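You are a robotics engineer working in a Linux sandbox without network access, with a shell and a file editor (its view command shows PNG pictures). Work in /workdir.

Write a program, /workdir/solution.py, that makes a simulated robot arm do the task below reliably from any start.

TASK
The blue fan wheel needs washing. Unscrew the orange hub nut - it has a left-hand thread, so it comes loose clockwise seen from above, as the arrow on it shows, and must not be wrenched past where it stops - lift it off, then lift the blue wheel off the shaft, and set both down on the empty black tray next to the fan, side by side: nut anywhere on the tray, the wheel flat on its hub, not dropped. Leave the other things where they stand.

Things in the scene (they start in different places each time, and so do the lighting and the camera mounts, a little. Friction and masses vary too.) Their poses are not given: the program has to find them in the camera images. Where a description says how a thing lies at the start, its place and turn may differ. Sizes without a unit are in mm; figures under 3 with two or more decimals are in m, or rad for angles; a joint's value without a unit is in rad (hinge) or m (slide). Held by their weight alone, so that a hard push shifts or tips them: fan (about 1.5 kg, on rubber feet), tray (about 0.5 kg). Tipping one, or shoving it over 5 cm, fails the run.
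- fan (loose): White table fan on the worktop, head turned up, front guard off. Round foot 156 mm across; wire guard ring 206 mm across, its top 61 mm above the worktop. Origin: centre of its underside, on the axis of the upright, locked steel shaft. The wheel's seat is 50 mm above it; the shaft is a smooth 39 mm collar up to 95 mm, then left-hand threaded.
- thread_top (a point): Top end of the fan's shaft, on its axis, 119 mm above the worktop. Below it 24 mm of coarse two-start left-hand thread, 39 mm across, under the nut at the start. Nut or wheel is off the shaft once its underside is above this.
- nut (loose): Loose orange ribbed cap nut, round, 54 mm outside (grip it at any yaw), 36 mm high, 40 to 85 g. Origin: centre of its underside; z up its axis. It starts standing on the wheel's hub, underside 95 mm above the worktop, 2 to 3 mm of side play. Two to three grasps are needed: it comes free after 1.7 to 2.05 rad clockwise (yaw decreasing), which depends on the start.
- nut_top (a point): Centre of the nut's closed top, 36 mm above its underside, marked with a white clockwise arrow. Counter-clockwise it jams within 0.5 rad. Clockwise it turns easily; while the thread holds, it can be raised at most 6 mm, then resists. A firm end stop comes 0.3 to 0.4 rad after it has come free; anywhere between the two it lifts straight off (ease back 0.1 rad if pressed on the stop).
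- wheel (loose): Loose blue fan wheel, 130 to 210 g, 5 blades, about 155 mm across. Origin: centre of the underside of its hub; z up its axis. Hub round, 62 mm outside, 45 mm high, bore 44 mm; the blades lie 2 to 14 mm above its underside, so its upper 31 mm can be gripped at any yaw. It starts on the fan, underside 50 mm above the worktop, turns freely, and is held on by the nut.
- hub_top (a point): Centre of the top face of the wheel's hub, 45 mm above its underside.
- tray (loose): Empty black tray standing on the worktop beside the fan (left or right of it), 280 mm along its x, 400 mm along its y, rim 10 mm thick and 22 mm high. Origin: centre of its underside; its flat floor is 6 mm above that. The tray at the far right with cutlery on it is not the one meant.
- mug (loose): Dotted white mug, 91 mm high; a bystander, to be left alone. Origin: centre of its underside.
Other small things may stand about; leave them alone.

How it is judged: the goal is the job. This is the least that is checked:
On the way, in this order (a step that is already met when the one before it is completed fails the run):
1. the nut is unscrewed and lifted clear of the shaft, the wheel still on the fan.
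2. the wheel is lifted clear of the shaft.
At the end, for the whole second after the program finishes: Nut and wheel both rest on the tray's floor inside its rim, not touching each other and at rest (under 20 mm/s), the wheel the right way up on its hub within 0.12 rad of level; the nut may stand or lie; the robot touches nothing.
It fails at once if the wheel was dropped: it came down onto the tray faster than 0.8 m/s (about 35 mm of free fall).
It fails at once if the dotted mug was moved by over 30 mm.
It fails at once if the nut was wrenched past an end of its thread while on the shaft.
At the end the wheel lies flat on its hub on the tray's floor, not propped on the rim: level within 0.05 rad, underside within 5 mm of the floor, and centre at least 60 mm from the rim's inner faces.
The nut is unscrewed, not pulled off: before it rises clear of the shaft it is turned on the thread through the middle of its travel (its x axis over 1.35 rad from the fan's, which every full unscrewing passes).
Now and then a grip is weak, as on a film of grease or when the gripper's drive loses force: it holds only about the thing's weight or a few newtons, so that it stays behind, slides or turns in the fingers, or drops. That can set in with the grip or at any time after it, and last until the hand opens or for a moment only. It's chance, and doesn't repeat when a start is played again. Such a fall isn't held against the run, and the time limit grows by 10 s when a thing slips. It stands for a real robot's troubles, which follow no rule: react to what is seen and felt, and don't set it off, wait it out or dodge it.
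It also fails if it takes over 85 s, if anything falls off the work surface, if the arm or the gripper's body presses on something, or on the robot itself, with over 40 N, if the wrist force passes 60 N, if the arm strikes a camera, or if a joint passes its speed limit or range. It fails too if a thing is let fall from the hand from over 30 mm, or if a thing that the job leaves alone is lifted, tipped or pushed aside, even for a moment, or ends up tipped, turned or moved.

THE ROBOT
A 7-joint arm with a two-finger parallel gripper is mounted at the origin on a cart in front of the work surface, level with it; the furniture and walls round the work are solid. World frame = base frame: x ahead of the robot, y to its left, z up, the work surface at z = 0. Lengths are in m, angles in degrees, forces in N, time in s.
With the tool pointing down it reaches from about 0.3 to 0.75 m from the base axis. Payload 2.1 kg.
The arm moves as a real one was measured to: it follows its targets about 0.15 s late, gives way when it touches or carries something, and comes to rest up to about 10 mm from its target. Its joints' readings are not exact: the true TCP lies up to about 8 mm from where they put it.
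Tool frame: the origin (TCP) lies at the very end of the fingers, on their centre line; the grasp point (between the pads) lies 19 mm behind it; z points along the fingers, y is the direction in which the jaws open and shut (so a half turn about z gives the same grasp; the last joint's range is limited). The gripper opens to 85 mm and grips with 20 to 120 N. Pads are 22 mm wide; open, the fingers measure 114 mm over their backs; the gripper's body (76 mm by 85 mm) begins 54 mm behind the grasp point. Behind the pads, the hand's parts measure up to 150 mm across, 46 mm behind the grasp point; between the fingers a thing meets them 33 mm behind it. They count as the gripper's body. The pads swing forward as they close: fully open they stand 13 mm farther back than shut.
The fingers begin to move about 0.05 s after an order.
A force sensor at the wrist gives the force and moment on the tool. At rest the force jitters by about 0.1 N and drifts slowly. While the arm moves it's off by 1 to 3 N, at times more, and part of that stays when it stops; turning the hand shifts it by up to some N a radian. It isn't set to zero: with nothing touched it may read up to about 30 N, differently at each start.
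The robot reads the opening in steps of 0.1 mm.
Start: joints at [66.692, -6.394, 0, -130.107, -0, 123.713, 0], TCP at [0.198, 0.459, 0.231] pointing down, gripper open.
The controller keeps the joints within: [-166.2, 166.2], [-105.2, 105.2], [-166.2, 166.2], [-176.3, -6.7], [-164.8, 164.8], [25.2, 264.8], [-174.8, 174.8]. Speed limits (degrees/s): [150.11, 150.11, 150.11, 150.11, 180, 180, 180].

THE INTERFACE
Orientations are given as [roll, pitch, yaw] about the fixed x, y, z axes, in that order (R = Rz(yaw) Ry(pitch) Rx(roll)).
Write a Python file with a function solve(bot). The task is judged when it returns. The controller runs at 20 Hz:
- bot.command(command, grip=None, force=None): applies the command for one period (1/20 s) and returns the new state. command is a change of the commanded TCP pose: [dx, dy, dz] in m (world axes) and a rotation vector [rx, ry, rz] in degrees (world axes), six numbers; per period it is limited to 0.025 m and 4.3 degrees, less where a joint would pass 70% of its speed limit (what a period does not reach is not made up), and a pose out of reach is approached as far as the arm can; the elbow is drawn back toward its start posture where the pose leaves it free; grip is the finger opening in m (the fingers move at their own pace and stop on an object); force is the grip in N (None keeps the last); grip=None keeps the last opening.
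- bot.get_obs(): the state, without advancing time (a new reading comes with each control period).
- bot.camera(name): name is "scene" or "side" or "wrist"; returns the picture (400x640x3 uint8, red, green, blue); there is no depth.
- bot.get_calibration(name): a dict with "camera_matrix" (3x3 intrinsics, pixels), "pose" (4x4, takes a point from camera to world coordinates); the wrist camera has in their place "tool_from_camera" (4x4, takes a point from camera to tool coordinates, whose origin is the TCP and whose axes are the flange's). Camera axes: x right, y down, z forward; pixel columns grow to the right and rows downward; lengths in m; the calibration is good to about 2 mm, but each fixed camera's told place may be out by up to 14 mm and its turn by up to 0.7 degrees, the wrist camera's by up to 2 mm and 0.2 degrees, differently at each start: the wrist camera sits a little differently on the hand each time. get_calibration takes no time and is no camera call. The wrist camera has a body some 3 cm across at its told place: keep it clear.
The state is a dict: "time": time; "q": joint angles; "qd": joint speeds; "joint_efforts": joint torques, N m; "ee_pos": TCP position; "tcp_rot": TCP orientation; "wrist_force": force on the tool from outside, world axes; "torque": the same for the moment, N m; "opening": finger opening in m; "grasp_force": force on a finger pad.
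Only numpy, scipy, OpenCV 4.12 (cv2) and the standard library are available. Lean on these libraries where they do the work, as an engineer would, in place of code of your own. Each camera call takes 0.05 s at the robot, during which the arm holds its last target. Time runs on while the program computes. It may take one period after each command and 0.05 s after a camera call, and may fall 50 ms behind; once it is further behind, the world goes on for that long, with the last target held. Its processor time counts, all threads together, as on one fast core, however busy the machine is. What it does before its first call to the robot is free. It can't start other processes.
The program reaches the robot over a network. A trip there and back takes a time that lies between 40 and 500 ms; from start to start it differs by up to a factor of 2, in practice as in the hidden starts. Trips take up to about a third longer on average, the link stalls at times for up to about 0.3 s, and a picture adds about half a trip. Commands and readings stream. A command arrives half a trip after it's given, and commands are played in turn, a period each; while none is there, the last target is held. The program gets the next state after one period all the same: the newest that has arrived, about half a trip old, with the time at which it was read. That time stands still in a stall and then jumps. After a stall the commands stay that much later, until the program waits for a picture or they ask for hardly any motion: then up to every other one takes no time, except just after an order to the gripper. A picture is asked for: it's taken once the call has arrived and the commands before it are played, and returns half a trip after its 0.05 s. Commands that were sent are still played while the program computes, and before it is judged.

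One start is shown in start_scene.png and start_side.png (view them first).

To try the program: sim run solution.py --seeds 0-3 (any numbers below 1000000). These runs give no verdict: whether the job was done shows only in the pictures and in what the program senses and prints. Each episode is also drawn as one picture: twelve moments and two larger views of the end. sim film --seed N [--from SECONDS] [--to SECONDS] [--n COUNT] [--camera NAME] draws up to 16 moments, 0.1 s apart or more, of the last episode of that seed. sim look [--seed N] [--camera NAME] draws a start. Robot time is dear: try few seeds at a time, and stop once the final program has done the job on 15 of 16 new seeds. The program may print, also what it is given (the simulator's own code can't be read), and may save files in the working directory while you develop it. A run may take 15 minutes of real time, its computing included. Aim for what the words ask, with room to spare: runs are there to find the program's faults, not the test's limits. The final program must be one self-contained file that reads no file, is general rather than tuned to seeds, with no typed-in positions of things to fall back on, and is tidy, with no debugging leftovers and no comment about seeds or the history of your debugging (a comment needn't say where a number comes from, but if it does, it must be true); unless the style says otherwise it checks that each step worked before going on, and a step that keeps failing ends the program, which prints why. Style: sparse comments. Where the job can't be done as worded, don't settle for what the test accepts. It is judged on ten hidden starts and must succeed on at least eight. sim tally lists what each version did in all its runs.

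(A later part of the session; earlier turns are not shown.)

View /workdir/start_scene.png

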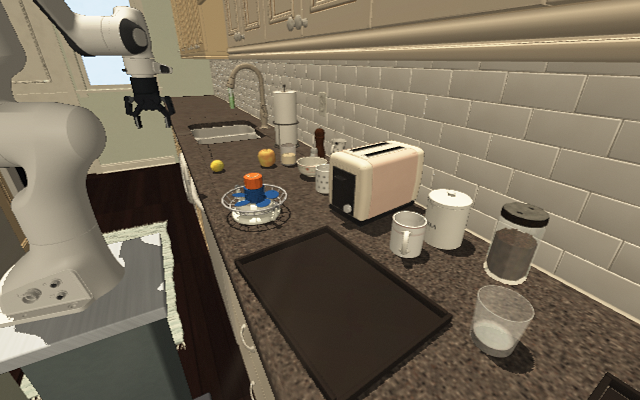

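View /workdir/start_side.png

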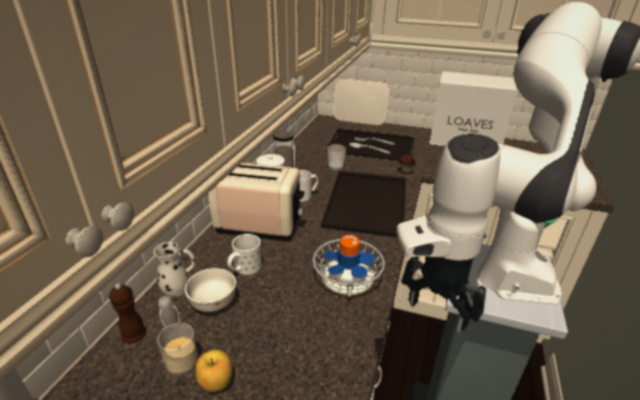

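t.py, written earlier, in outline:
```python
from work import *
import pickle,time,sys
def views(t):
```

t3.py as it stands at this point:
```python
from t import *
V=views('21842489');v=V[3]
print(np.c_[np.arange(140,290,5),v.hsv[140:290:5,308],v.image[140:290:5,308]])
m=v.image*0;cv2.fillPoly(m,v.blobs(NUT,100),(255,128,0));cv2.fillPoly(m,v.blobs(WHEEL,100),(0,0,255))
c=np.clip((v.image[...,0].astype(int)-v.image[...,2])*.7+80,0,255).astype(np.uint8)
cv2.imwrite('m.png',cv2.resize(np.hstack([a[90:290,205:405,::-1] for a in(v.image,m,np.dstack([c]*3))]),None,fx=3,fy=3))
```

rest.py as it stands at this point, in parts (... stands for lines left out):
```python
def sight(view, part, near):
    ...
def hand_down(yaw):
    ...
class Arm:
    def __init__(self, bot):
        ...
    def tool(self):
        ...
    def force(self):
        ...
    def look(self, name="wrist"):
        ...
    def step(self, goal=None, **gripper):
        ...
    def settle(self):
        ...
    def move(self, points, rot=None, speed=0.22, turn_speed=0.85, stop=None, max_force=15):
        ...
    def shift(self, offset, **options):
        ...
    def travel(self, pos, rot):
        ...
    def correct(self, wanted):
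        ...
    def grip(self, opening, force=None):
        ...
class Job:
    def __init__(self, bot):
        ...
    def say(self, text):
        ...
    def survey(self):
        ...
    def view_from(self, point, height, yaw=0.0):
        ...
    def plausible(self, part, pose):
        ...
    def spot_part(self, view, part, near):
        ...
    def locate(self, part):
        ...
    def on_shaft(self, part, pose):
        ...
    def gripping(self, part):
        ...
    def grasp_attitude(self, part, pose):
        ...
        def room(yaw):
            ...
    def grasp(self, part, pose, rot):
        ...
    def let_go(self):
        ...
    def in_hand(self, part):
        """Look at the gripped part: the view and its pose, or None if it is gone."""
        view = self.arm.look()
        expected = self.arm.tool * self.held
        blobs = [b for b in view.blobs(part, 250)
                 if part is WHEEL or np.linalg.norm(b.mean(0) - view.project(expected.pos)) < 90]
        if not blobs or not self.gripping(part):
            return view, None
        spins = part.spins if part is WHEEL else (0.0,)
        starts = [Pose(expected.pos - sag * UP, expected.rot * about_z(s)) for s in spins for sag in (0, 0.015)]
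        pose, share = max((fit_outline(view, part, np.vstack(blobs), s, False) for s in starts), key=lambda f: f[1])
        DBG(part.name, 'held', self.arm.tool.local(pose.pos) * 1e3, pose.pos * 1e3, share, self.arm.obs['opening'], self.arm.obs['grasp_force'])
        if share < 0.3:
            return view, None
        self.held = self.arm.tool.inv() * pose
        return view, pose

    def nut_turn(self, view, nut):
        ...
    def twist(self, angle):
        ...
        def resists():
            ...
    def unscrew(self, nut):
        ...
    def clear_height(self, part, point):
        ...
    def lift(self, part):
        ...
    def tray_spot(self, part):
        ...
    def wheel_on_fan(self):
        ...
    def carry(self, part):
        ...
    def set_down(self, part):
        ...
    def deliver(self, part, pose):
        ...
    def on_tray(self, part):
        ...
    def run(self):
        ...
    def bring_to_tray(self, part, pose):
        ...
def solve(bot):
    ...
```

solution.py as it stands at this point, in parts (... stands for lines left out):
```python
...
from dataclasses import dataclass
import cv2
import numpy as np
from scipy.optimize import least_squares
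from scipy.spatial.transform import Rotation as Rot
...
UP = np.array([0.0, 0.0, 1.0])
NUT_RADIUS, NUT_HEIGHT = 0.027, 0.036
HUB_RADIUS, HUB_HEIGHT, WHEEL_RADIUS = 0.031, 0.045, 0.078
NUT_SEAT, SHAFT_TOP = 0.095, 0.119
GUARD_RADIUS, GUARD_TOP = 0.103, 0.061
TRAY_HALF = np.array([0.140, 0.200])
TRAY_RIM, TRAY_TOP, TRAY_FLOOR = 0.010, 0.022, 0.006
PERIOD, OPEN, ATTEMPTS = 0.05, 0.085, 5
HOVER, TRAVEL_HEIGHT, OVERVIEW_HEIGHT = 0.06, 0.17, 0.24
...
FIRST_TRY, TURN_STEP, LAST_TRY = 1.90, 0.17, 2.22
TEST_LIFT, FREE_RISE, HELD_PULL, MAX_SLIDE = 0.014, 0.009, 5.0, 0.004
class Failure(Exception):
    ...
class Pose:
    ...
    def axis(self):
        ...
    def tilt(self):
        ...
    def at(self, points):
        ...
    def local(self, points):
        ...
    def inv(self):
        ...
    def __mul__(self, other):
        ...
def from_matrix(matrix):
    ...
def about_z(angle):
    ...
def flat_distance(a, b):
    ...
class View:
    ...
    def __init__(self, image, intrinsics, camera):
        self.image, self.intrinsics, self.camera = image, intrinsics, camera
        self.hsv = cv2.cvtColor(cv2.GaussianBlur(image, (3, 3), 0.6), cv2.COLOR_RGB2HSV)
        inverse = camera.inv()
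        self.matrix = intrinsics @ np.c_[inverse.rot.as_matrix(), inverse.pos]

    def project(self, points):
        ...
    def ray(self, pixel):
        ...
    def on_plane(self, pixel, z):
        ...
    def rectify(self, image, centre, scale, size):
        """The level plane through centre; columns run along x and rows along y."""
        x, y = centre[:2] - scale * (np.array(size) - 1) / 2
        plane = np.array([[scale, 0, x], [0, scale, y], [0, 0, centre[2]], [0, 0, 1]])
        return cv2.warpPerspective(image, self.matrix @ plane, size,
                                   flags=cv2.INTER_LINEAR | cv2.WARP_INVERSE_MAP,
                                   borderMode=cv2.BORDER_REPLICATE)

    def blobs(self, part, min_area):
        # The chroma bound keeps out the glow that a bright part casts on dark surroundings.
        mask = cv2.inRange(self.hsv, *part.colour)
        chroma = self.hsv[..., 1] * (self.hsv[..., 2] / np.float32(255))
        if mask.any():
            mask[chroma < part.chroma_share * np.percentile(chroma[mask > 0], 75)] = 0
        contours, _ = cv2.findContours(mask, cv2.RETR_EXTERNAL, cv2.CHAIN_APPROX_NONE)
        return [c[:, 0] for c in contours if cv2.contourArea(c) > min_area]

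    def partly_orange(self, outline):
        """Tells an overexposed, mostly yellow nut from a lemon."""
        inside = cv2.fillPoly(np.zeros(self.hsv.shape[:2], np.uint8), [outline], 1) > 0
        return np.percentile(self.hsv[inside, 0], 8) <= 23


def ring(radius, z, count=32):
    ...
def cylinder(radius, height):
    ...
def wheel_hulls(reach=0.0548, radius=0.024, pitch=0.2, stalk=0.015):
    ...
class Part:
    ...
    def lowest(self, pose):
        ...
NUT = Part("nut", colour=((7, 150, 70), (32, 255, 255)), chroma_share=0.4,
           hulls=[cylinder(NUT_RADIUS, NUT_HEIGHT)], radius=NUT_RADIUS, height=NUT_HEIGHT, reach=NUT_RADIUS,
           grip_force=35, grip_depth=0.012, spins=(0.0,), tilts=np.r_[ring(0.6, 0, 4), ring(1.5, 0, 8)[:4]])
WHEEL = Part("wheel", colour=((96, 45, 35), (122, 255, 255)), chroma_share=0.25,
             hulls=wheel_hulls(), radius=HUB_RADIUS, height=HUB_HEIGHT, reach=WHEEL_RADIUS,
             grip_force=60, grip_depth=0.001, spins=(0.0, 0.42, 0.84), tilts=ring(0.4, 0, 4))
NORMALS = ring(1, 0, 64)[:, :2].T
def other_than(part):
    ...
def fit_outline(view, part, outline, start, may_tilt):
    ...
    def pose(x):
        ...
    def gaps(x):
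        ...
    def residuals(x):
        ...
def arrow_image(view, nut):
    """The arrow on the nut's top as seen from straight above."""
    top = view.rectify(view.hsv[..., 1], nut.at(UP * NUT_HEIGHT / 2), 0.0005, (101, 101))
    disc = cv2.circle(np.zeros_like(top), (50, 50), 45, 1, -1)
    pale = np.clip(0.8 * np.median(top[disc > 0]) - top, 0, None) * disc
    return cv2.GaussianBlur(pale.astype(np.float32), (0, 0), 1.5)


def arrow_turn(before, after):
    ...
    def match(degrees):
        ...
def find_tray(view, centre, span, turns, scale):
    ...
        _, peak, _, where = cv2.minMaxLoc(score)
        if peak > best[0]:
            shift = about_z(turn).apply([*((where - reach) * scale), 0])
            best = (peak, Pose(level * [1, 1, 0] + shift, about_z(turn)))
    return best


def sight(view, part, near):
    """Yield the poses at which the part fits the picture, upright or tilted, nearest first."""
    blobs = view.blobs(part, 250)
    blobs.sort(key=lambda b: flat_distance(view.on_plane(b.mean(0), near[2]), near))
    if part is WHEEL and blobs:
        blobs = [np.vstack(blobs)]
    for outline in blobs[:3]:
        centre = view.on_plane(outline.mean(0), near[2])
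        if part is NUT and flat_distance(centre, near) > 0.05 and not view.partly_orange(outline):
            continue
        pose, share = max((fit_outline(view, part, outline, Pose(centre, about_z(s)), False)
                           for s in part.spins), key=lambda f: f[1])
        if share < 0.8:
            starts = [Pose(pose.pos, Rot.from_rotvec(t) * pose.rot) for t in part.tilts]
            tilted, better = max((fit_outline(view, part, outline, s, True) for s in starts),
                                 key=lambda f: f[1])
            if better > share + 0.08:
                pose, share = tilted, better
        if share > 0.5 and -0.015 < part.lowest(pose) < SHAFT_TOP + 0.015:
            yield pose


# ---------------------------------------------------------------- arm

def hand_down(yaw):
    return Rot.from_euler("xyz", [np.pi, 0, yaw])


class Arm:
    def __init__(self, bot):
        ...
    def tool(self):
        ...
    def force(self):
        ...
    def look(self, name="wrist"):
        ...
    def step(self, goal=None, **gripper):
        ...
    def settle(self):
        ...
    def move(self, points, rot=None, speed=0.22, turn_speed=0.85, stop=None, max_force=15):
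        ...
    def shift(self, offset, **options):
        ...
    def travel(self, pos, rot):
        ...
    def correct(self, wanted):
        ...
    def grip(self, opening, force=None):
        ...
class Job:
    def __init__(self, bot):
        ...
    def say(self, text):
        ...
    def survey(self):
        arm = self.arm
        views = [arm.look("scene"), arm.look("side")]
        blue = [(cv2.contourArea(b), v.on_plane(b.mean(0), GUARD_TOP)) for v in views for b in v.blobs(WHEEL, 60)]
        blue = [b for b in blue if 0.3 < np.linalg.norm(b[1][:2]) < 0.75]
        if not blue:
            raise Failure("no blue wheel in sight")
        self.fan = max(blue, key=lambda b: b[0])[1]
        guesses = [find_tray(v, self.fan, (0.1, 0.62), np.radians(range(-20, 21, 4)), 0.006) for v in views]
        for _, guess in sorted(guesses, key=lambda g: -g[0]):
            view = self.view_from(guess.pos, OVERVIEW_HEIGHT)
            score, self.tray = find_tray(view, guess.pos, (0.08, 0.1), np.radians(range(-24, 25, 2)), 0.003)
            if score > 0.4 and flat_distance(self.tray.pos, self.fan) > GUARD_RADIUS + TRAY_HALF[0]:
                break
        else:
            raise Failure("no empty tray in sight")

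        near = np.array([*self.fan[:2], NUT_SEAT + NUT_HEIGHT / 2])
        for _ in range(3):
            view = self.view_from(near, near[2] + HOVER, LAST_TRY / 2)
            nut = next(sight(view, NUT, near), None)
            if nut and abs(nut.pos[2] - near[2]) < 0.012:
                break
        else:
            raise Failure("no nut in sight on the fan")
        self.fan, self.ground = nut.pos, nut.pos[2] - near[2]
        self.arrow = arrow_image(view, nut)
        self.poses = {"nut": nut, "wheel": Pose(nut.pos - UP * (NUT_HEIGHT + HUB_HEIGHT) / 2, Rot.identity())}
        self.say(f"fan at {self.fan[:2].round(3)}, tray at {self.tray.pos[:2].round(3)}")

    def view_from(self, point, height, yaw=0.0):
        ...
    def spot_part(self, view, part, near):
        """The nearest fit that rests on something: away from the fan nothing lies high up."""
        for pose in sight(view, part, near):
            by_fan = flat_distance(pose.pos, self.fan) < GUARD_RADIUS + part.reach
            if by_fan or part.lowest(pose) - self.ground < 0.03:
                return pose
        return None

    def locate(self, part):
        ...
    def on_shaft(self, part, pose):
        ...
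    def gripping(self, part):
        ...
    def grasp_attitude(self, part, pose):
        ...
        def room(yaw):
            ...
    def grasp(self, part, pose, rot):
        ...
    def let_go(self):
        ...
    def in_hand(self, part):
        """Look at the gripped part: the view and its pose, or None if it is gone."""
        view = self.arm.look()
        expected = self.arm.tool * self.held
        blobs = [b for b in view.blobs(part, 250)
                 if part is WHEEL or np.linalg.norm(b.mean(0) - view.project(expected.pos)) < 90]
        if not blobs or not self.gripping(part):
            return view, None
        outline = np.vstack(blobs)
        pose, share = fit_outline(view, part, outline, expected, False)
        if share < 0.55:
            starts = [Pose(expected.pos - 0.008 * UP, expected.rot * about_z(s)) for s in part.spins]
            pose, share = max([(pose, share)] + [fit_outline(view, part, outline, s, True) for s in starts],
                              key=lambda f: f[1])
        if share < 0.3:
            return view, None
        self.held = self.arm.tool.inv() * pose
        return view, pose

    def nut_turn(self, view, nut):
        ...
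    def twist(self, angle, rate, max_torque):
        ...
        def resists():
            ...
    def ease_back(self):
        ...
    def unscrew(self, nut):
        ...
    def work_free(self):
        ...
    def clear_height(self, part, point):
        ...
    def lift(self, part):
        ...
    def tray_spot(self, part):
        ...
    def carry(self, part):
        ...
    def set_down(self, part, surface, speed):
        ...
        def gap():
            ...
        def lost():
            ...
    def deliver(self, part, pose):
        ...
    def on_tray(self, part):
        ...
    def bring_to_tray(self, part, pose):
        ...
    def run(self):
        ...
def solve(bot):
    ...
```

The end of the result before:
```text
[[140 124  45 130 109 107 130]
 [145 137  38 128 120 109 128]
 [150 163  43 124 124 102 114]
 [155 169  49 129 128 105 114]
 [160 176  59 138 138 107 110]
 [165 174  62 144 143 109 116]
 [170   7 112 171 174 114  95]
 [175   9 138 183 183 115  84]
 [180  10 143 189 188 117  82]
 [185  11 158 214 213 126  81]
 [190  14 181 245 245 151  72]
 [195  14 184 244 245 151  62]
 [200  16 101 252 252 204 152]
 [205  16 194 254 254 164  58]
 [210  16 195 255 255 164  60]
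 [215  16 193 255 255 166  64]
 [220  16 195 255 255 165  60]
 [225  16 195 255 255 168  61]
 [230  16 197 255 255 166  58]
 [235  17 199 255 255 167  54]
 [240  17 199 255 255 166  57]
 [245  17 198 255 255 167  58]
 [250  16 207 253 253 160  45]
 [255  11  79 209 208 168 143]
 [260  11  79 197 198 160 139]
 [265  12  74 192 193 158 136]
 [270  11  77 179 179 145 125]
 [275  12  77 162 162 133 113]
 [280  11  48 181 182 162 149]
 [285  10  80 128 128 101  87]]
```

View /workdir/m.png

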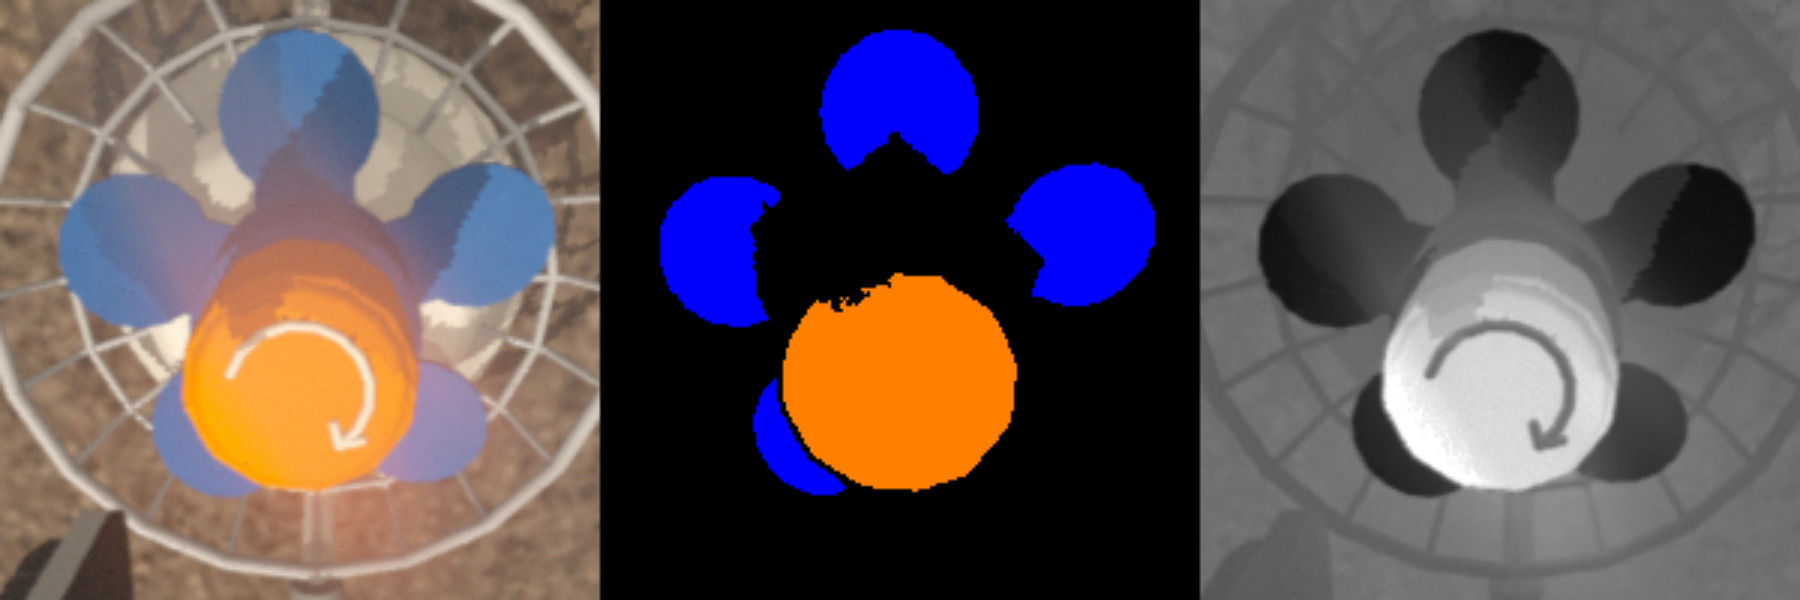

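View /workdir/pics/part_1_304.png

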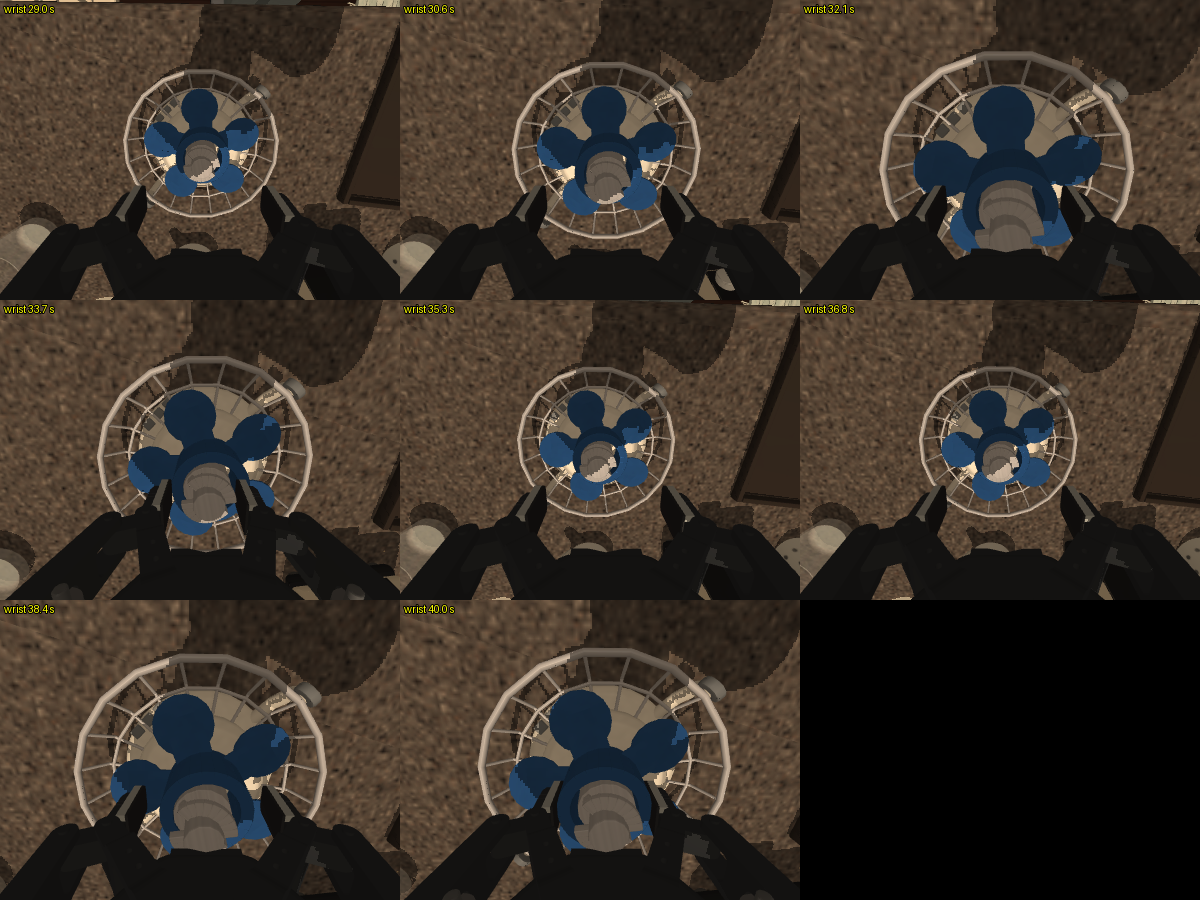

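```bash
cd /workdir; cp work.py work_old.py; python3 - <<'E'
exec(open('ed.py').read())
rep('''        self.hsv = cv2.cvtColor(cv2.GaussianBlur(image, (3, 3), 0.6), cv2.COLOR_RGB2HSV)
''','''        # A smear on the lens veils the picture with a blurred copy; take off several strengths of it.
        smooth = cv2.GaussianBlur(image, (3, 3), 0.6)
        small = cv2.resize(image, None, fx=1 / 8, fy=1 / 8, interpolation=cv2.INTER_AREA)
        veil = cv2.resize(cv2.GaussianBlur(small, (0, 0), 3.5), image.shape[1::-1])
        self.hsv = [cv2.cvtColor(cv2.addWeighted(smooth, 1 / (1 - a), veil, -a / (1 - a), 0), cv2.COLOR_RGB2HSV)
                    for a in (0, 0.25, 0.45, 0.6)]
''')
between("    def blobs(self","    def partly_orange",'''    def outlines(self, part, min_area=250):
        """Candidate outlines from every strength of unveiling; the wheel's pieces count as one."""
        found = []
        for hsv in self.hsv:
            mask = cv2.inRange(hsv, *part.colour)
            if not mask.any():
                continue
            # The chroma bound keeps out the glow that a bright part casts on dark surroundings.
            chroma = hsv[..., 1] * (hsv[..., 2] / np.float32(255))
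            mask[chroma < part.chroma_share * np.percentile(chroma[mask > 0], 75)] = 0
            contours, _ = cv2.findContours(mask, cv2.RETR_EXTERNAL, cv2.CHAIN_APPROX_NONE)
            found.append([c[:, 0] for c in contours if cv2.contourArea(c) > min_area])
        return found

''')
rep("self.hsv.shape[:2]","self.image.shape[:2]")
rep("self.hsv[inside, 0]","self.hsv[0][inside, 0]")
rep("view.hsv[..., 1]","view.hsv[0][..., 1]")
save()
E
cat > t3.py <<'E'
from t import *
import glob,work
def veiled(v,c,a):
    y,x=np.mgrid[:400,:640];g=(a*np.exp(-((x-c[0])**2+(y-c[1])**2)/2/55**2))[...,None]
    im=v.image*(1-g)+g*(cv2.GaussianBlur(v.image,(0,0),25)*1.0+25)
    return View(np.clip(im,0,255).astype(np.uint8),v.intrinsics,v.camera)
def go(v,part,z):
    r=[];T=[v.image]
    for B in v.outlines(part):
        im=v.image.copy();cv2.polylines(im,B,True,(0,255,0));T.append(im)
        if not B: r.append('none');continue
        o=np.vstack(B) if part is WHEEL else min(B,key=lambda b:np.linalg.norm(b.mean(0)-[325,240]))
        p,q=max((fit_outline(v,part,o,Pose(v.on_plane(o.mean(0),z),about_z(s)),False) for s in part.spins),key=lambda f:f[1])
        r.append('%s %.2f'%(p.pos*1e3,q))
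    print(part.name,*r,sep=' | ');return np.hstack([t[90:370,190:460,::-1] for t in (T+[T[0]]*4)[:5]])
R=[go(views('21842489')[3],NUT,.113)]
V=views('20642665')
for i,part,z in((3,NUT,.113),(5,NUT,.113),(8,NUT,.085),(9,NUT,.025),(10,WHEEL,.072),(11,WHEEL,.16),(12,WHEEL,.09),(13,WHEEL,.03)):
    go(V[i],part,z); go(veiled(V[i],(325,330),.6),part,z); R.append(go(veiled(V[i],(325,215),.6),part,z));print()
R.append(R[0]*0)
cv2.imwrite('m.png',np.hstack([np.vstack(R[:5]),np.vstack(R[5:])]))
E
OMP_NUM_THREADS=1 python3 t3.py
```

View /workdir/m.png

```text
nut | [497.8 364.1  85.4] 0.45 | [491.  351.6 108.8] 0.79 | [489.8 350.  111.9] 0.93 | [489.8 350.  112. ] 0.93
nut | [ 470.4 -248.7  112.6] 0.93 | [ 470.3 -248.9  112.9] 0.93 | [ 470.4 -248.9  112.9] 0.93 | [ 470.4 -248.8  112.7] 0.93
nut | [ 470.4 -248.6  112.1] 0.93 | [ 470.4 -248.8  112.7] 0.93 | [ 470.3 -248.9  113. ] 0.93 | [ 470.4 -248.8  112.8] 0.93
nut | [ 471.  -247.5  110. ] 0.94 | [ 470.7 -248.1  111.5] 0.93 | [ 470.4 -248.6  112.5] 0.93 | [ 470.3 -248.8  112.9] 0.92

nut | [ 473.  -249.3  114.8] 0.81 | [ 472.9 -249.3  114.9] 0.82 | [ 473.  -249.2  114.8] 0.83 | [ 473.  -249.1  114.6] 0.86
nut | [ 472.9 -249.4  114.9] 0.80 | [ 472.9 -249.3  114.9] 0.81 | [ 473.  -249.3  114.8] 0.83 | [ 473.  -249.3  114.8] 0.83
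nut | [ 473.1 -249.2  114.8] 0.75 | [ 473.  -249.1  114.7] 0.78 | [ 473.  -249.1  114.6] 0.81 | [ 473.  -249.2  114.7] 0.82

nut | [484.  346.5  85.4] 0.85 | [484.1 346.5  85.3] 0.85 | [484.  346.5  85.3] 0.85 | [484.1 346.5  85.2] 0.84
nut | [483.9 346.5  85.5] 0.85 | [484.  346.5  85.4] 0.85 | [484.1 346.5  85.4] 0.85 | [484.  346.5  85.4] 0.85
nut | [483.8 346.4  85.6] 0.86 | [483.8 346.5  85.5] 0.86 | [483.9 346.5  85.5] 0.85 | [483.9 346.5  85.5] 0.85

nut | [479.8 341.6  29.4] 0.94 | [479.8 341.6  29.6] 0.94 | [479.7 341.6  29.7] 0.95 | [479.7 341.6  29.9] 0.95
nut | [479.8 341.6  29.3] 0.94 | [479.8 341.6  29.4] 0.95 | [479.7 341.6  29.7] 0.94 | [479.7 341.6  29.8] 0.94
nut | [480.2 341.6  28.2] 0.94 | [479.9 341.5  29. ] 0.93 | [479.5 341.5  30.1] 0.93 | [479.4 341.6  30.5] 0.94

wheel | [ 471.7 -251.9   72.3] 0.93 | [ 471.6 -251.9   72.6] 0.93 | [ 471.6 -251.7   72.7] 0.92 | [ 471.6 -251.9   72.8] 0.93
wheel | [ 471.7 -251.9   72.3] 0.93 | [ 471.6 -251.9   72.5] 0.93 | [ 471.7 -251.9   72.4] 0.92 | [ 471.5 -251.9   73. ] 0.93
wheel | [ 471.8 -251.9   72. ] 0.94 | [ 471.7 -251.9   72.4] 0.93 | [ 471.7 -251.9   72.4] 0.93 | [ 471.4 -251.8   73.1] 0.93

wheel | [ 471.6 -248.8  159.3] 0.78 | [ 471.5 -248.8  159.3] 0.79 | [ 471.5 -248.8  159.2] 0.79 | [ 471.5 -248.8  159.2] 0.70
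wheel | [ 471.6 -248.8  159.3] 0.77 | [ 471.5 -248.8  159.2] 0.79 | [ 471.5 -248.8  159.3] 0.79 | [ 471.5 -248.8  159.2] 0.79
wheel | [ 471.5 -248.8  159.3] 0.77 | [ 471.5 -248.8  159.3] 0.78 | [ 471.5 -248.8  159.3] 0.79 | [ 471.5 -248.9  159.1] 0.68

wheel | [487.6 178.1  89.3] 0.69 | [487.7 178.   89.4] 0.71 | [487.7 178.   89.3] 0.70 | [487.6 177.9  89.2] 0.55
wheel | [487.6 178.   89.5] 0.68 | [487.6 178.   89.6] 0.71 | [487.7 178.   89.5] 0.70 | [487.6 178.   89.4] 0.58
wheel | [487.7 178.   89.5] 0.66 | [487.6 178.1  89.3] 0.68 | [487.6 178.   89.4] 0.70 | [487.6 178.   89.4] 0.56

wheel | [485.6 173.3  29.8] 0.94 | [485.6 173.3  29.6] 0.95 | [485.4 173.3  30.3] 0.95 | [484.8 186.7 200.5] 0.10
wheel | [485.6 173.3  29.8] 0.94 | [485.6 173.2  29.5] 0.95 | [485.5 173.3  30. ] 0.95 | [486.9 188.4 190.5] 0.10
wheel | [485.5 173.2  30.2] 0.91 | [485.5 173.2  30. ] 0.92 | [485.4 173.2  30.6] 0.94 | [490.3 211.9 189.6] 0.14
```

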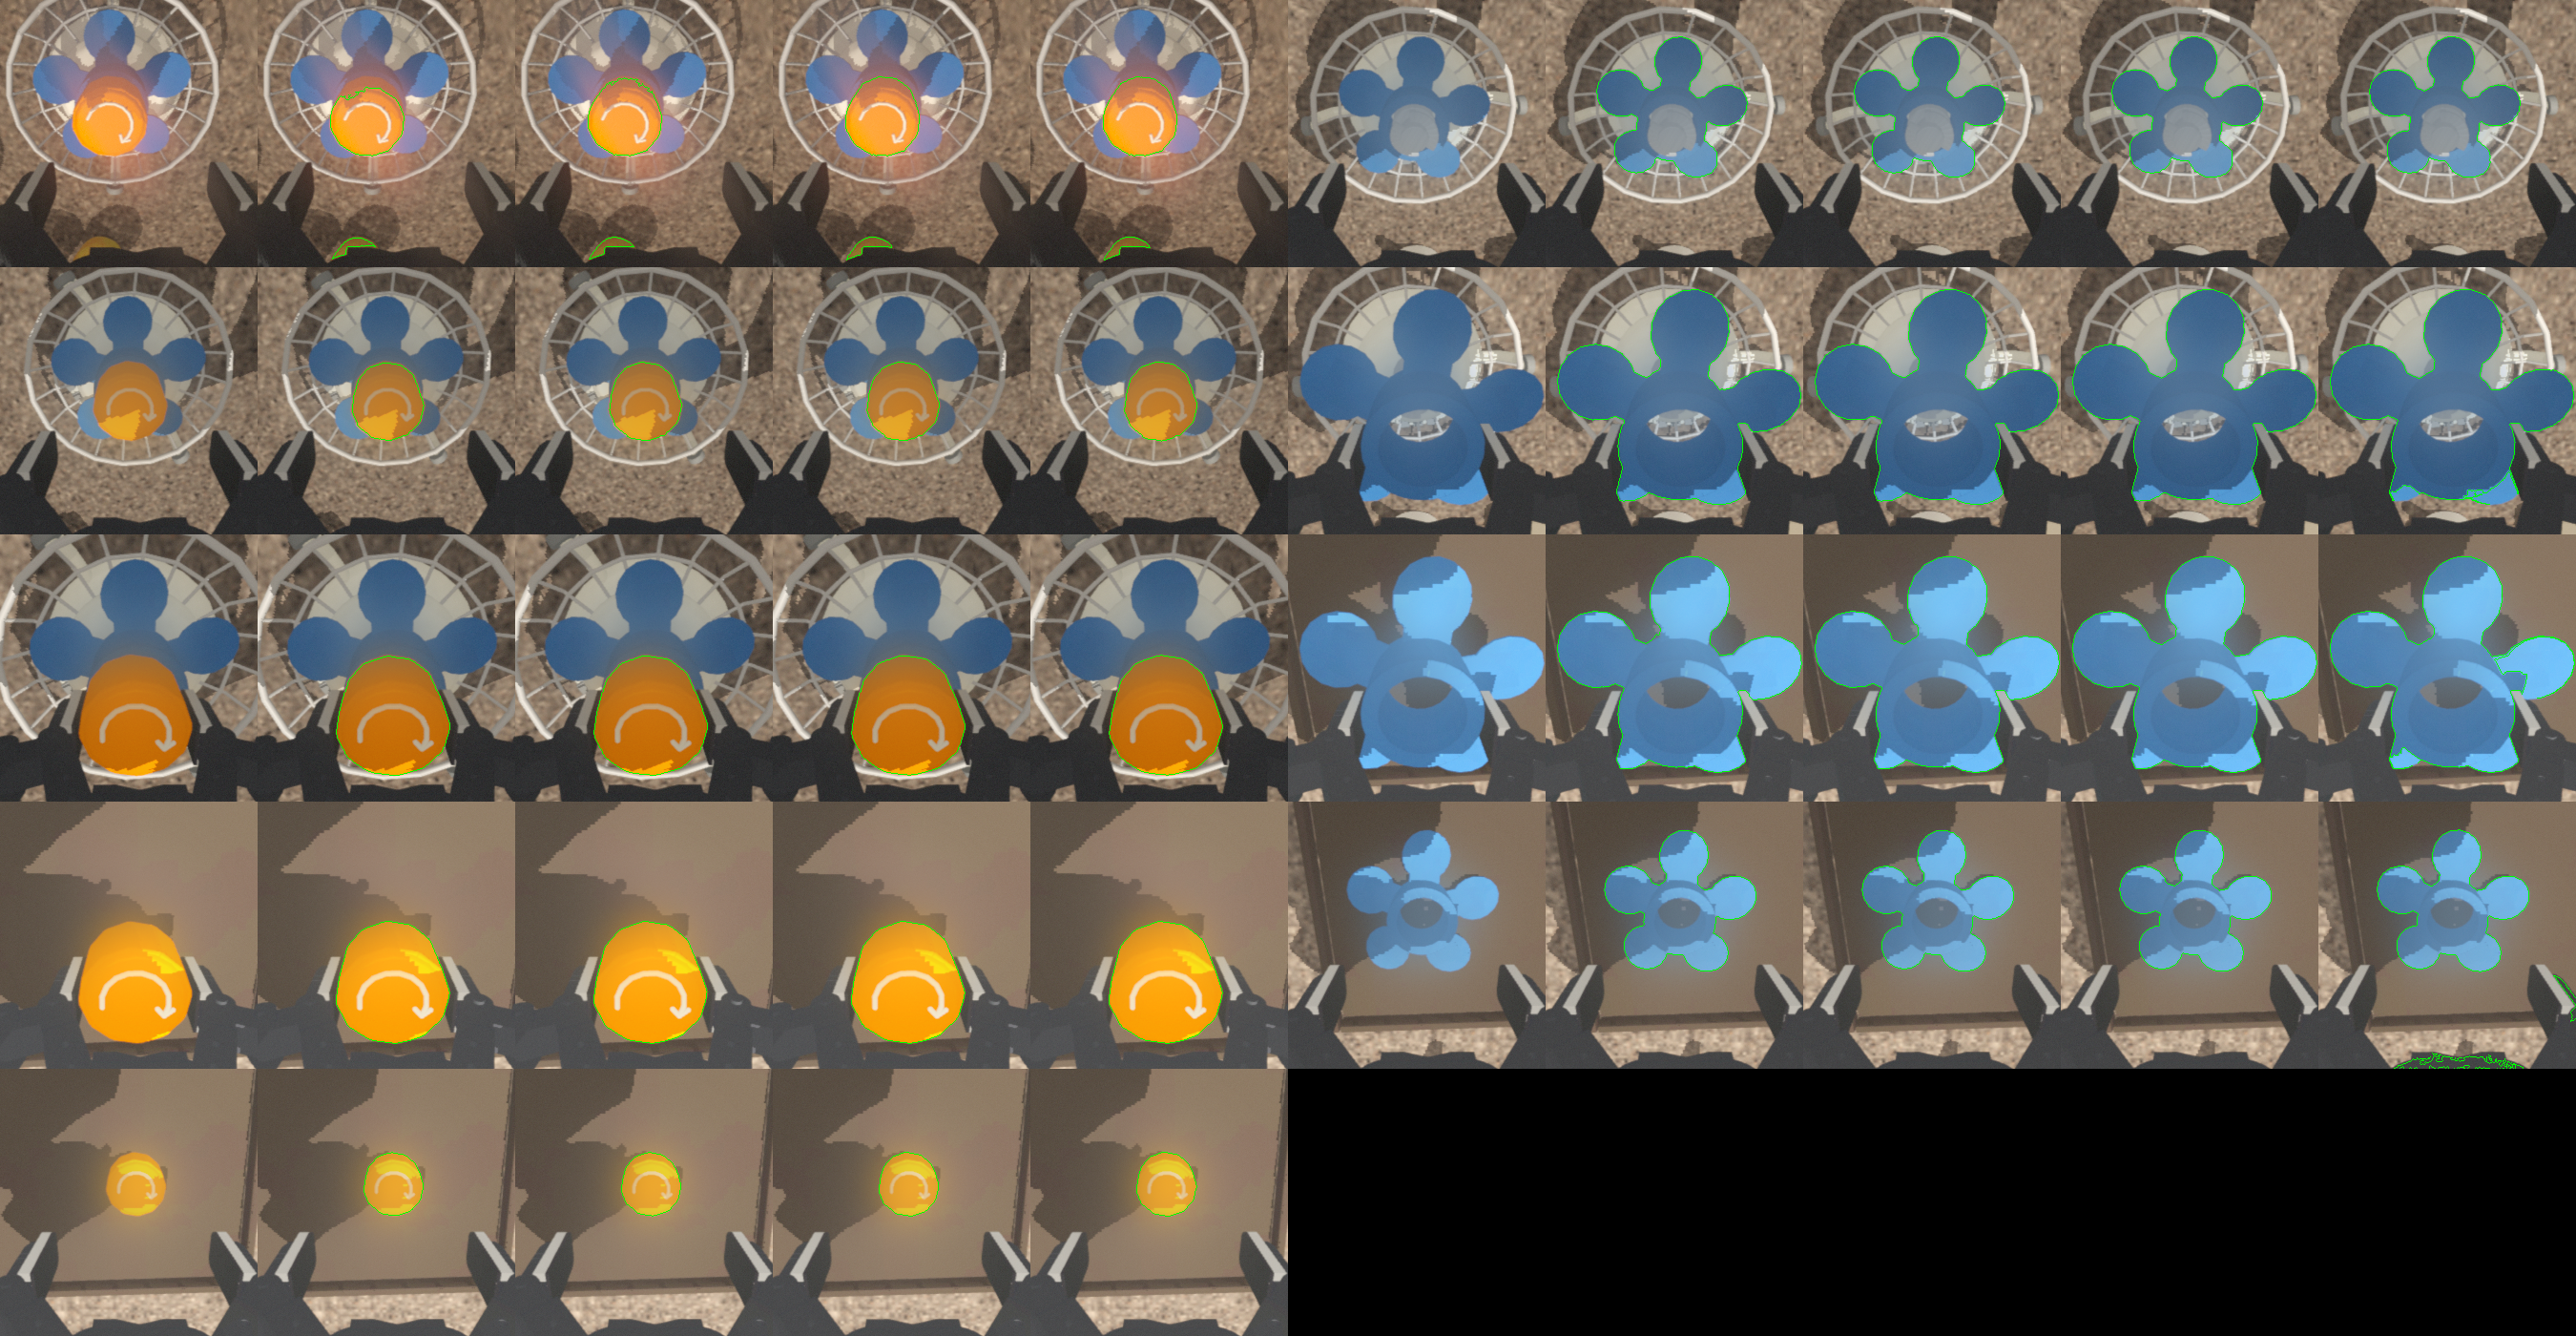

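```bash
cd /workdir; python3 - <<'E'
exec(open('ed.py').read())
rep("for a in (0, 0.25, 0.45, 0.6)]","for a in (0, 0.4, 0.6)]")
between("    def outlines(self","    def partly_orange",'''    def blobs(self, part, strength=0, min_area=250):
        hsv = self.hsv[strength]
        mask = cv2.inRange(hsv, *part.colour)
        if not mask.any():
            return []
        # The chroma bound keeps out the glow that a bright part casts on dark surroundings.
        chroma = hsv[..., 1] * (hsv[..., 2] / np.float32(255))
        mask[chroma < part.chroma_share * np.percentile(chroma[mask > 0], 75)] = 0
        contours, _ = cv2.findContours(mask, cv2.RETR_EXTERNAL, cv2.CHAIN_APPROX_NONE)
        return [c[:, 0] for c in contours if cv2.contourArea(c) > min_area]

    def outlines(self, part, near, count):
        """Candidate outlines for each strength of unveiling; the wheel's pieces count as one."""
        found = []
        for strength in range(len(self.hsv)):
            blobs = self.blobs(part, strength)
            if part is WHEEL:
                found += [np.vstack(blobs)] if blobs else []
                continue
            away = [(flat_distance(self.on_plane(b.mean(0), near[2]), near), b) for b in blobs]
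            away.sort(key=lambda a: a[0])
            found += [b for distance, b in away if distance < 0.05 or self.partly_orange(b)][:count]
        return found

''')
between("def sight(","# ---------------------------------------------------------------- arm",'''def best_fit(view, part, outline, starts, may_tilt):
    return max((fit_outline(view, part, outline, s, may_tilt) for s in starts), key=lambda f: f[1])


def sight(view, part, near):
    """The poses at which the part fits the picture, upright or tilted, best first."""
    outlines = view.outlines(part, near, 2)
    fits = [best_fit(view, part, o, [Pose(view.on_plane(o.mean(0), near[2]), about_z(s)) for s in part.spins], False)
            for o in outlines]
    if fits and max(share for _, share in fits) < 0.82:
        for outline, (upright, _) in sorted(zip(outlines, fits), key=lambda f: -f[1][1])[:4]:
            starts = [Pose(upright.pos, Rot.from_rotvec(t) * upright.rot) for t in part.tilts]
            tilted, share = best_fit(view, part, outline, starts, True)
            fits.append((tilted, share - 0.08))
    fits.sort(key=lambda f: -f[1])
    DBG(part.name, 'sight', [((p.pos * 1e3).round().tolist(), round(float(p.tilt), 2), round(float(q), 2)) for p, q in fits[:2]])
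    return [pose for pose, share in fits if share > 0.5 and -0.015 < part.lowest(pose) < SHAFT_TOP + 0.015]


''')
between("        blobs = [b for b in view.blobs(part, 250)\n","        DBG(part.name, 'held'",'''        outlines = view.outlines(part, expected.pos, 1)
        if not outlines or not self.gripping(part):
            return view, None
        fits = [(*fit_outline(view, part, o, expected, False), o) for o in outlines]
        pose, share, outline = max(fits, key=lambda f: f[1])
        if share < 0.55:
            starts = [Pose(expected.pos - 0.008 * UP, expected.rot * about_z(s)) for s in part.spins]
            pose, share = max((pose, share), best_fit(view, part, outline, starts, True), key=lambda f: f[1])
''')
rep("        if share < 0.3:\n","        if share < 0.3 or np.linalg.norm(pose.pos - expected.pos) > 0.04:\n")
rep("v.on_plane(b.mean(0), GUARD_TOP)) for v in views for b in v.blobs(WHEEL, 60)]","v.on_plane(b.mean(0), GUARD_TOP))\n                for v in views for b in v.blobs(WHEEL, min_area=60) or v.blobs(WHEEL, 1, 60)]")
rep('''        for _ in range(3):
            view = self.view_from(near, near[2] + HOVER, LAST_TRY / 2)
            nut = next(sight(view, NUT, near), None)
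            if nut and abs(nut.pos[2] - near[2]) < 0.012:
                break''','''        for aside in (0, 0.045, -0.045):
            view = self.view_from(near + [0, aside, 0], near[2] + HOVER, LAST_TRY / 2)
            nut = next((p for p in sight(view, NUT, near) if p.tilt < 0.1 and abs(p.pos[2] - near[2]) < 0.012), None)
            if nut:
                break''')
rep("The nearest fit that","The best fit that")
save()
E
cat > t3.py <<'E'
from t import *
import glob,work
work.DBG=lambda *a:None
for f in sorted(glob.glob('d/r*.pkl')):
    D=pickle.load(open(f,'rb'));V=views(f[3:-4]);print(f)
    for i,(v,p) in enumerate(zip(V,D['pics'])):
        if i<3 or p[2]['opening']<.08: continue
        z=p[2]['ee_pos'][2]; r=[]
        for part in (NUT,WHEEL):
            near=np.r_[p[2]['ee_pos'][:2],.113 if i<5 else .05]
            t0=time.time();S=sight(v,part,near)
            r.append('%s %s (%.2fs)'%(part.name,'%s t%.2f'%(S[0].pos*1e3,S[0].tilt) if S else '-',time.time()-t0))
        print('  ',i,(p[2]['ee_pos']*1e3).round(),*r,sep=' | ')
E
OMP_NUM_THREADS=1 python3 t3.py
```

```text
d/r18553908.pkl
   | 3 | [ 452. -197.  173.] | nut [ 472.8 -185.1  109.8] t0.00 (0.05s) | wheel [ 472.8 -186.4   70.8] t0.00 (1.23s)
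   | 4 | [ 452. -197.  172.] | nut [ 472.7 -185.2  109.9] t0.00 (0.05s) | wheel [ 472.7 -186.4   70.9] t0.00 (1.19s)
   | 11 | [468. 333. 132.] | nut [469.7 335.6  28.4] t0.00 (0.14s) | wheel - (1.15s)
   | 12 | [ 465. -183.  172.] | nut - (0.01s) | wheel [ 474.5 -185.8   70.4] t0.00 (0.45s)
   | 16 | [481. 166. 131.] | nut [472.7 335.6  22.5] t0.00 (0.05s) | wheel [482.3 168.   29.6] t0.00 (0.45s)
   | 17 | [471. 339. 125.] | nut [470.  335.4  27.6] t0.00 (0.13s) | wheel [480.8 168.6  30.7] t0.00 (0.53s)
d/r19035543.pkl
   | 3 | [459. 219. 171.] | nut [467.7 199.1 113.1] t0.00 (0.06s) | wheel [469.3 199.2  71.7] t0.00 (1.18s)
   | 4 | [459. 219. 170.] | nut [467.6 198.9 113.2] t0.00 (0.10s) | wheel [469.2 199.2  71.9] t0.00 (1.19s)
d/r19194657.pkl
   | 3 | [ 473. -289.  167.] | nut [ 491.6 -281.8  111.5] t0.00 (0.05s) | wheel [ 492.  -282.3   70.2] t0.00 (1.24s)
   | 4 | [ 474. -289.  167.] | nut [ 491.4 -282.   111.4] t0.00 (0.05s) | wheel [ 491.6 -282.7   70.6] t0.00 (1.23s)
d/r19919812.pkl
   | 3 | [ 452. -228.  172.] | nut [ 469.9 -225.3  111.4] t0.00 (0.06s) | wheel [ 470.3 -226.    70. ] t0.00 (1.31s)
   | 4 | [ 452. -229.  172.] | nut [ 469.8 -225.5  111.4] t0.00 (0.06s) | wheel [ 470.2 -226.3   70.5] t0.00 (1.41s)
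   | 10 | [496. 341. 132.] | nut [498.6 344.4  29.3] t0.00 (0.16s) | wheel - (1.30s)
   | 11 | [ 462. -224.  172.] | nut - (0.55s) | wheel [ 470.6 -229.    71.3] t0.00 (0.46s)
   | 15 | [474. 176. 131.] | nut [502.  343.9  24.8] t0.00 (0.11s) | wheel [475.2 177.6  29.2] t0.00 (0.50s)
   | 16 | [501. 347. 125.] | nut [498.4 344.5  29.1] t0.00 (0.16s) | wheel [472.6 177.4  29.3] t0.00 (0.53s)
d/r19998585.pkl
   | 3 | [ 413. -215.  173.] | nut [ 427.7 -212.4  109.3] t0.00 (0.05s) | wheel [ 428.1 -212.9   68.6] t0.00 (1.28s)
   | 4 | [ 413. -215.  172.] | nut [ 427.7 -212.5  109.2] t0.00 (0.05s) | wheel [ 428.1 -213.1   69. ] t0.00 (1.21s)
d/r20642665.pkl
   | 3 | [ 467. -250.  169.] | nut [ 470.3 -249.   113.1] t0.00 (0.05s) | wheel [ 471.1 -249.2   71.7] t0.00 (1.28s)
   | 4 | [ 468. -250.  169.] | nut [ 470.2 -249.2  113.3] t0.00 (0.05s) | wheel [ 471.  -249.5   71.9] t0.00 (1.20s)
   | 9 | [478. 339. 132.] | nut [479.7 341.6  29.7] t0.00 (0.12s) | wheel - (1.23s)
   | 10 | [ 465. -246.  171.] | nut - (0.00s) | wheel [ 471.7 -251.9   72.3] t0.00 (0.36s)
   | 13 | [485. 172. 130.] | nut [482.6 340.2  25.5] t0.00 (0.11s) | wheel [485.5 173.3  30.2] t0.00 (0.50s)
   | 14 | [482. 344. 125.] | nut [479.7 341.5  29.6] t0.00 (0.12s) | wheel [483.1 173.5  32.4] t0.00 (0.53s)
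d/r21135417.pkl
   | 3 | [467. 276. 170.] | nut [470.7 274.7 112.9] t0.00 (0.05s) | wheel [471.8 274.6  72.5] t0.00 (1.29s)
   | 4 | [467. 276. 170.] | nut [470.8 274.6 112.9] t0.00 (0.06s) | wheel [471.8 274.6  72.6] t0.00 (1.47s)
   | 10 | [ 459. -287.  132.] | nut [ 457.5 -294.2   29.9] t0.00 (0.07s) | wheel - (1.40s)
   | 11 | [468. 273. 170.] | nut [564.7 487.3 114. ] t0.54 (0.99s) | wheel [471.9 272.8  72.7] t0.00 (0.54s)
   | 15 | [ 477. -122.  130.] | nut [ 458.3 -292.9   28.5] t0.00 (0.10s) | wheel [ 476.5 -128.    30.1] t0.00 (0.47s)
   | 16 | [ 460. -297.  125.] | nut [ 458.  -293.6   29.8] t0.00 (0.07s) | wheel [ 477.7 -127.1   28. ] t0.00 (0.51s)
d/r21334413.pkl
   | 3 | [450. 329. 170.] | nut [458.  325.8 111.1] t0.00 (0.06s) | wheel [458.6 325.1  72.2] t0.00 (1.33s)
   | 4 | [450. 329. 170.] | nut [457.9 325.9 111.3] t0.00 (0.07s) | wheel [458.4 325.1  72.8] t0.00 (1.22s)
d/r21698749.pkl
   | 3 | [ 479. -232.  170.] | nut [ 492.3 -233.5  109.1] t0.00 (0.06s) | wheel [ 492.7 -234.4   69.6] t0.00 (1.28s)
   | 4 | [ 479. -232.  170.] | nut [ 492.1 -233.9  109.3] t0.00 (0.05s) | wheel [ 492.4 -234.7   69.8] t0.00 (1.22s)
   | 10 | [486. 292. 132.] | nut [488.5 294.7  26.7] t0.00 (0.11s) | wheel - (1.42s)
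   | 11 | [ 487. -231.  171.] | nut - (0.30s) | wheel [ 490.8 -234.    70.2] t0.00 (0.48s)
   | 15 | [471. 126. 131.] | nut [491.  294.2  22.3] t0.00 (0.10s) | wheel [471.7 128.   27.6] t0.00 (0.41s)
   | 16 | [491. 297. 125.] | nut [488.5 294.6  26.1] t0.00 (0.16s) | wheel [469.8 128.   28.7] t0.00 (0.54s)
d/r21714698.pkl
   | 3 | [453. 229. 170.] | nut [459.4 221.9 110. ] t0.00 (0.15s) | wheel [460.3 221.3  70.2] t0.00 (1.33s)
   | 4 | [453. 229. 170.] | nut [459.4 222.3 109.7] t0.00 (0.13s) | wheel [460.1 221.5  70.5] t0.00 (1.29s)
   | 9 | [465.  -5. 129.] | nut [451.9  29.2  28.2] t0.55 (1.09s) | wheel [459.5 224.7  69.1] t0.00 (1.50s)
   | 12 | [ 473. -289.  131.] | nut [ 460.3 -289.5   29.6] t0.00 (0.06s) | wheel - (1.15s)
   | 13 | [452. 220. 172.] | nut [549.2 450.8 126.8] t0.71 (1.05s) | wheel [457.8 221.3  70.3] t0.00 (1.19s)
   | 16 | [490. -63. 126.] | nut [ 460.8 -290.6   26. ] t0.00 (0.13s) | wheel [486.6  55.1  42.1] t0.44 (1.24s)
   | 17 | [445. -61. 241.] | nut [ 458.6 -291.3   31.7] t0.00 (0.07s) | wheel [487.4  51.2  39.6] t0.45 (1.20s)
   | 18 | [491.  51. 124.] | nut - (1.17s) | wheel [485.6  54.2  42.9] t0.45 (1.07s)
   | 22 | [ 497. -121.  131.] | nut [ 460.6 -294.5   27.1] t0.00 (0.15s) | wheel [ 495.6 -126.7   28.4] t0.00 (0.40s)
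   | 23 | [ 462. -291.  125.] | nut [ 461.3 -294.7   28.1] t0.00 (0.06s) | wheel [ 497.4 -125.8   26.1] t0.00 (0.45s)
d/r21842489.pkl
   | 3 | [479. 367. 170.] | nut [489.8 350.  112. ] t0.00 (0.13s) | wheel [491.  349.6  72.5] t0.00 (1.14s)
   | 4 | [480. 366. 170.] | nut [490.1 350.4 111.4] t0.00 (0.11s) | wheel [491.1 349.7  72.5] t0.00 (1.21s)
   | 5 | [481. 365. 169.] | nut [489.9 350.1 111.9] t0.00 (0.13s) | wheel [491.  349.8  72.5] t0.00 (1.30s)
d/r21865374.pkl
   | 3 | [457. 225. 170.] | nut [464.8 211.9 111.2] t0.00 (0.14s) | wheel [465.4 211.5  71.9] t0.00 (1.19s)
   | 4 | [457. 225. 170.] | nut [464.8 212.  111.1] t0.00 (0.17s) | wheel [465.2 211.5  72.4] t0.00 (1.23s)
d/r22603590.pkl
   | 3 | [ 440. -286.  169.] | nut [ 441.8 -291.   113.1] t0.00 (0.05s) | wheel [ 442.6 -291.5   72.8] t0.00 (1.21s)
   | 4 | [ 440. -286.  169.] | nut [ 441.7 -291.1  113.2] t0.00 (0.06s) | wheel [ 442.6 -291.6   72. ] t0.00 (1.22s)
   | 7 | [ 441. -286.  175.] | nut [ 442.8 -290.5  113.3] t0.00 (0.06s) | wheel [ 441.9 -293.3   72.7] t0.00 (1.06s)
   | 8 | [ 441. -286.  175.] | nut [ 442.8 -290.5  113.3] t0.00 (0.08s) | wheel [ 441.5 -293.3   73.6] t0.00 (1.06s)
   | 13 | [463. 103. 128.] | nut [444.7 -34.6  20.3] t0.00 (0.75s) | wheel - (0.96s)
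   | 14 | [418. 100. 241.] | nut [445.7 -38.2  21. ] t0.00 (0.12s) | wheel [ 440.7 -299.7   75. ] t0.03 (1.48s)
   | 15 | [447. -37. 124.] | nut [445.3 -35.1  20.7] t0.00 (0.08s) | wheel - (1.45s)
   | 18 | [469. 270. 131.] | nut [470.8 272.3  30.5] t0.00 (0.09s) | wheel - (1.17s)
   | 19 | [ 437. -289.  171.] | nut - (0.83s) | wheel [ 442.2 -293.    72.8] t0.00 (0.41s)
   | 22 | [ 441. -288.  168.] | nut - (0.25s) | wheel [ 443. -295.   73.] t0.00 (0.42s)
   | 26 | [459. 101. 130.] | nut [473.8 271.3  25.3] t0.00 (0.07s) | wheel [459.6 102.2  30.3] t0.00 (0.40s)
   | 27 | [473. 275. 125.] | nut [470.8 272.   30.3] t0.00 (0.14s) | wheel [457.5 102.2  31.7] t0.00 (0.49s)
d/r22605867.pkl
   | 3 | [460. 229. 170.] | nut [473.1 227.1 111.6] t0.00 (0.11s) | wheel [474.1 226.6  72.5] t0.00 (1.20s)
   | 4 | [460. 229. 170.] | nut [472.9 227.4 111.9] t0.00 (0.10s) | wheel [473.9 226.8  72.5] t0.00 (1.28s)
   | 10 | [ 469. -279.  132.] | nut [ 468.7 -285.6   29.9] t0.00 (0.11s) | wheel - (1.18s)
   | 11 | [467. 226. 172.] | nut [573.3 480.  106.5] t1.80 (0.98s) | wheel [473.2 223.4  70.9] t0.00 (0.38s)
   | 15 | [ 476. -112.  130.] | nut [ 469.6 -284.2   28.4] t0.00 (0.08s) | wheel [ 475.9 -118.3   29.6] t0.00 (0.44s)
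   | 16 | [ 471. -288.  125.] | nut [ 469.2 -285.    29.4] t0.00 (0.08s) | wheel [ 477.  -117.4   27.5] t0.00 (0.42s)
```

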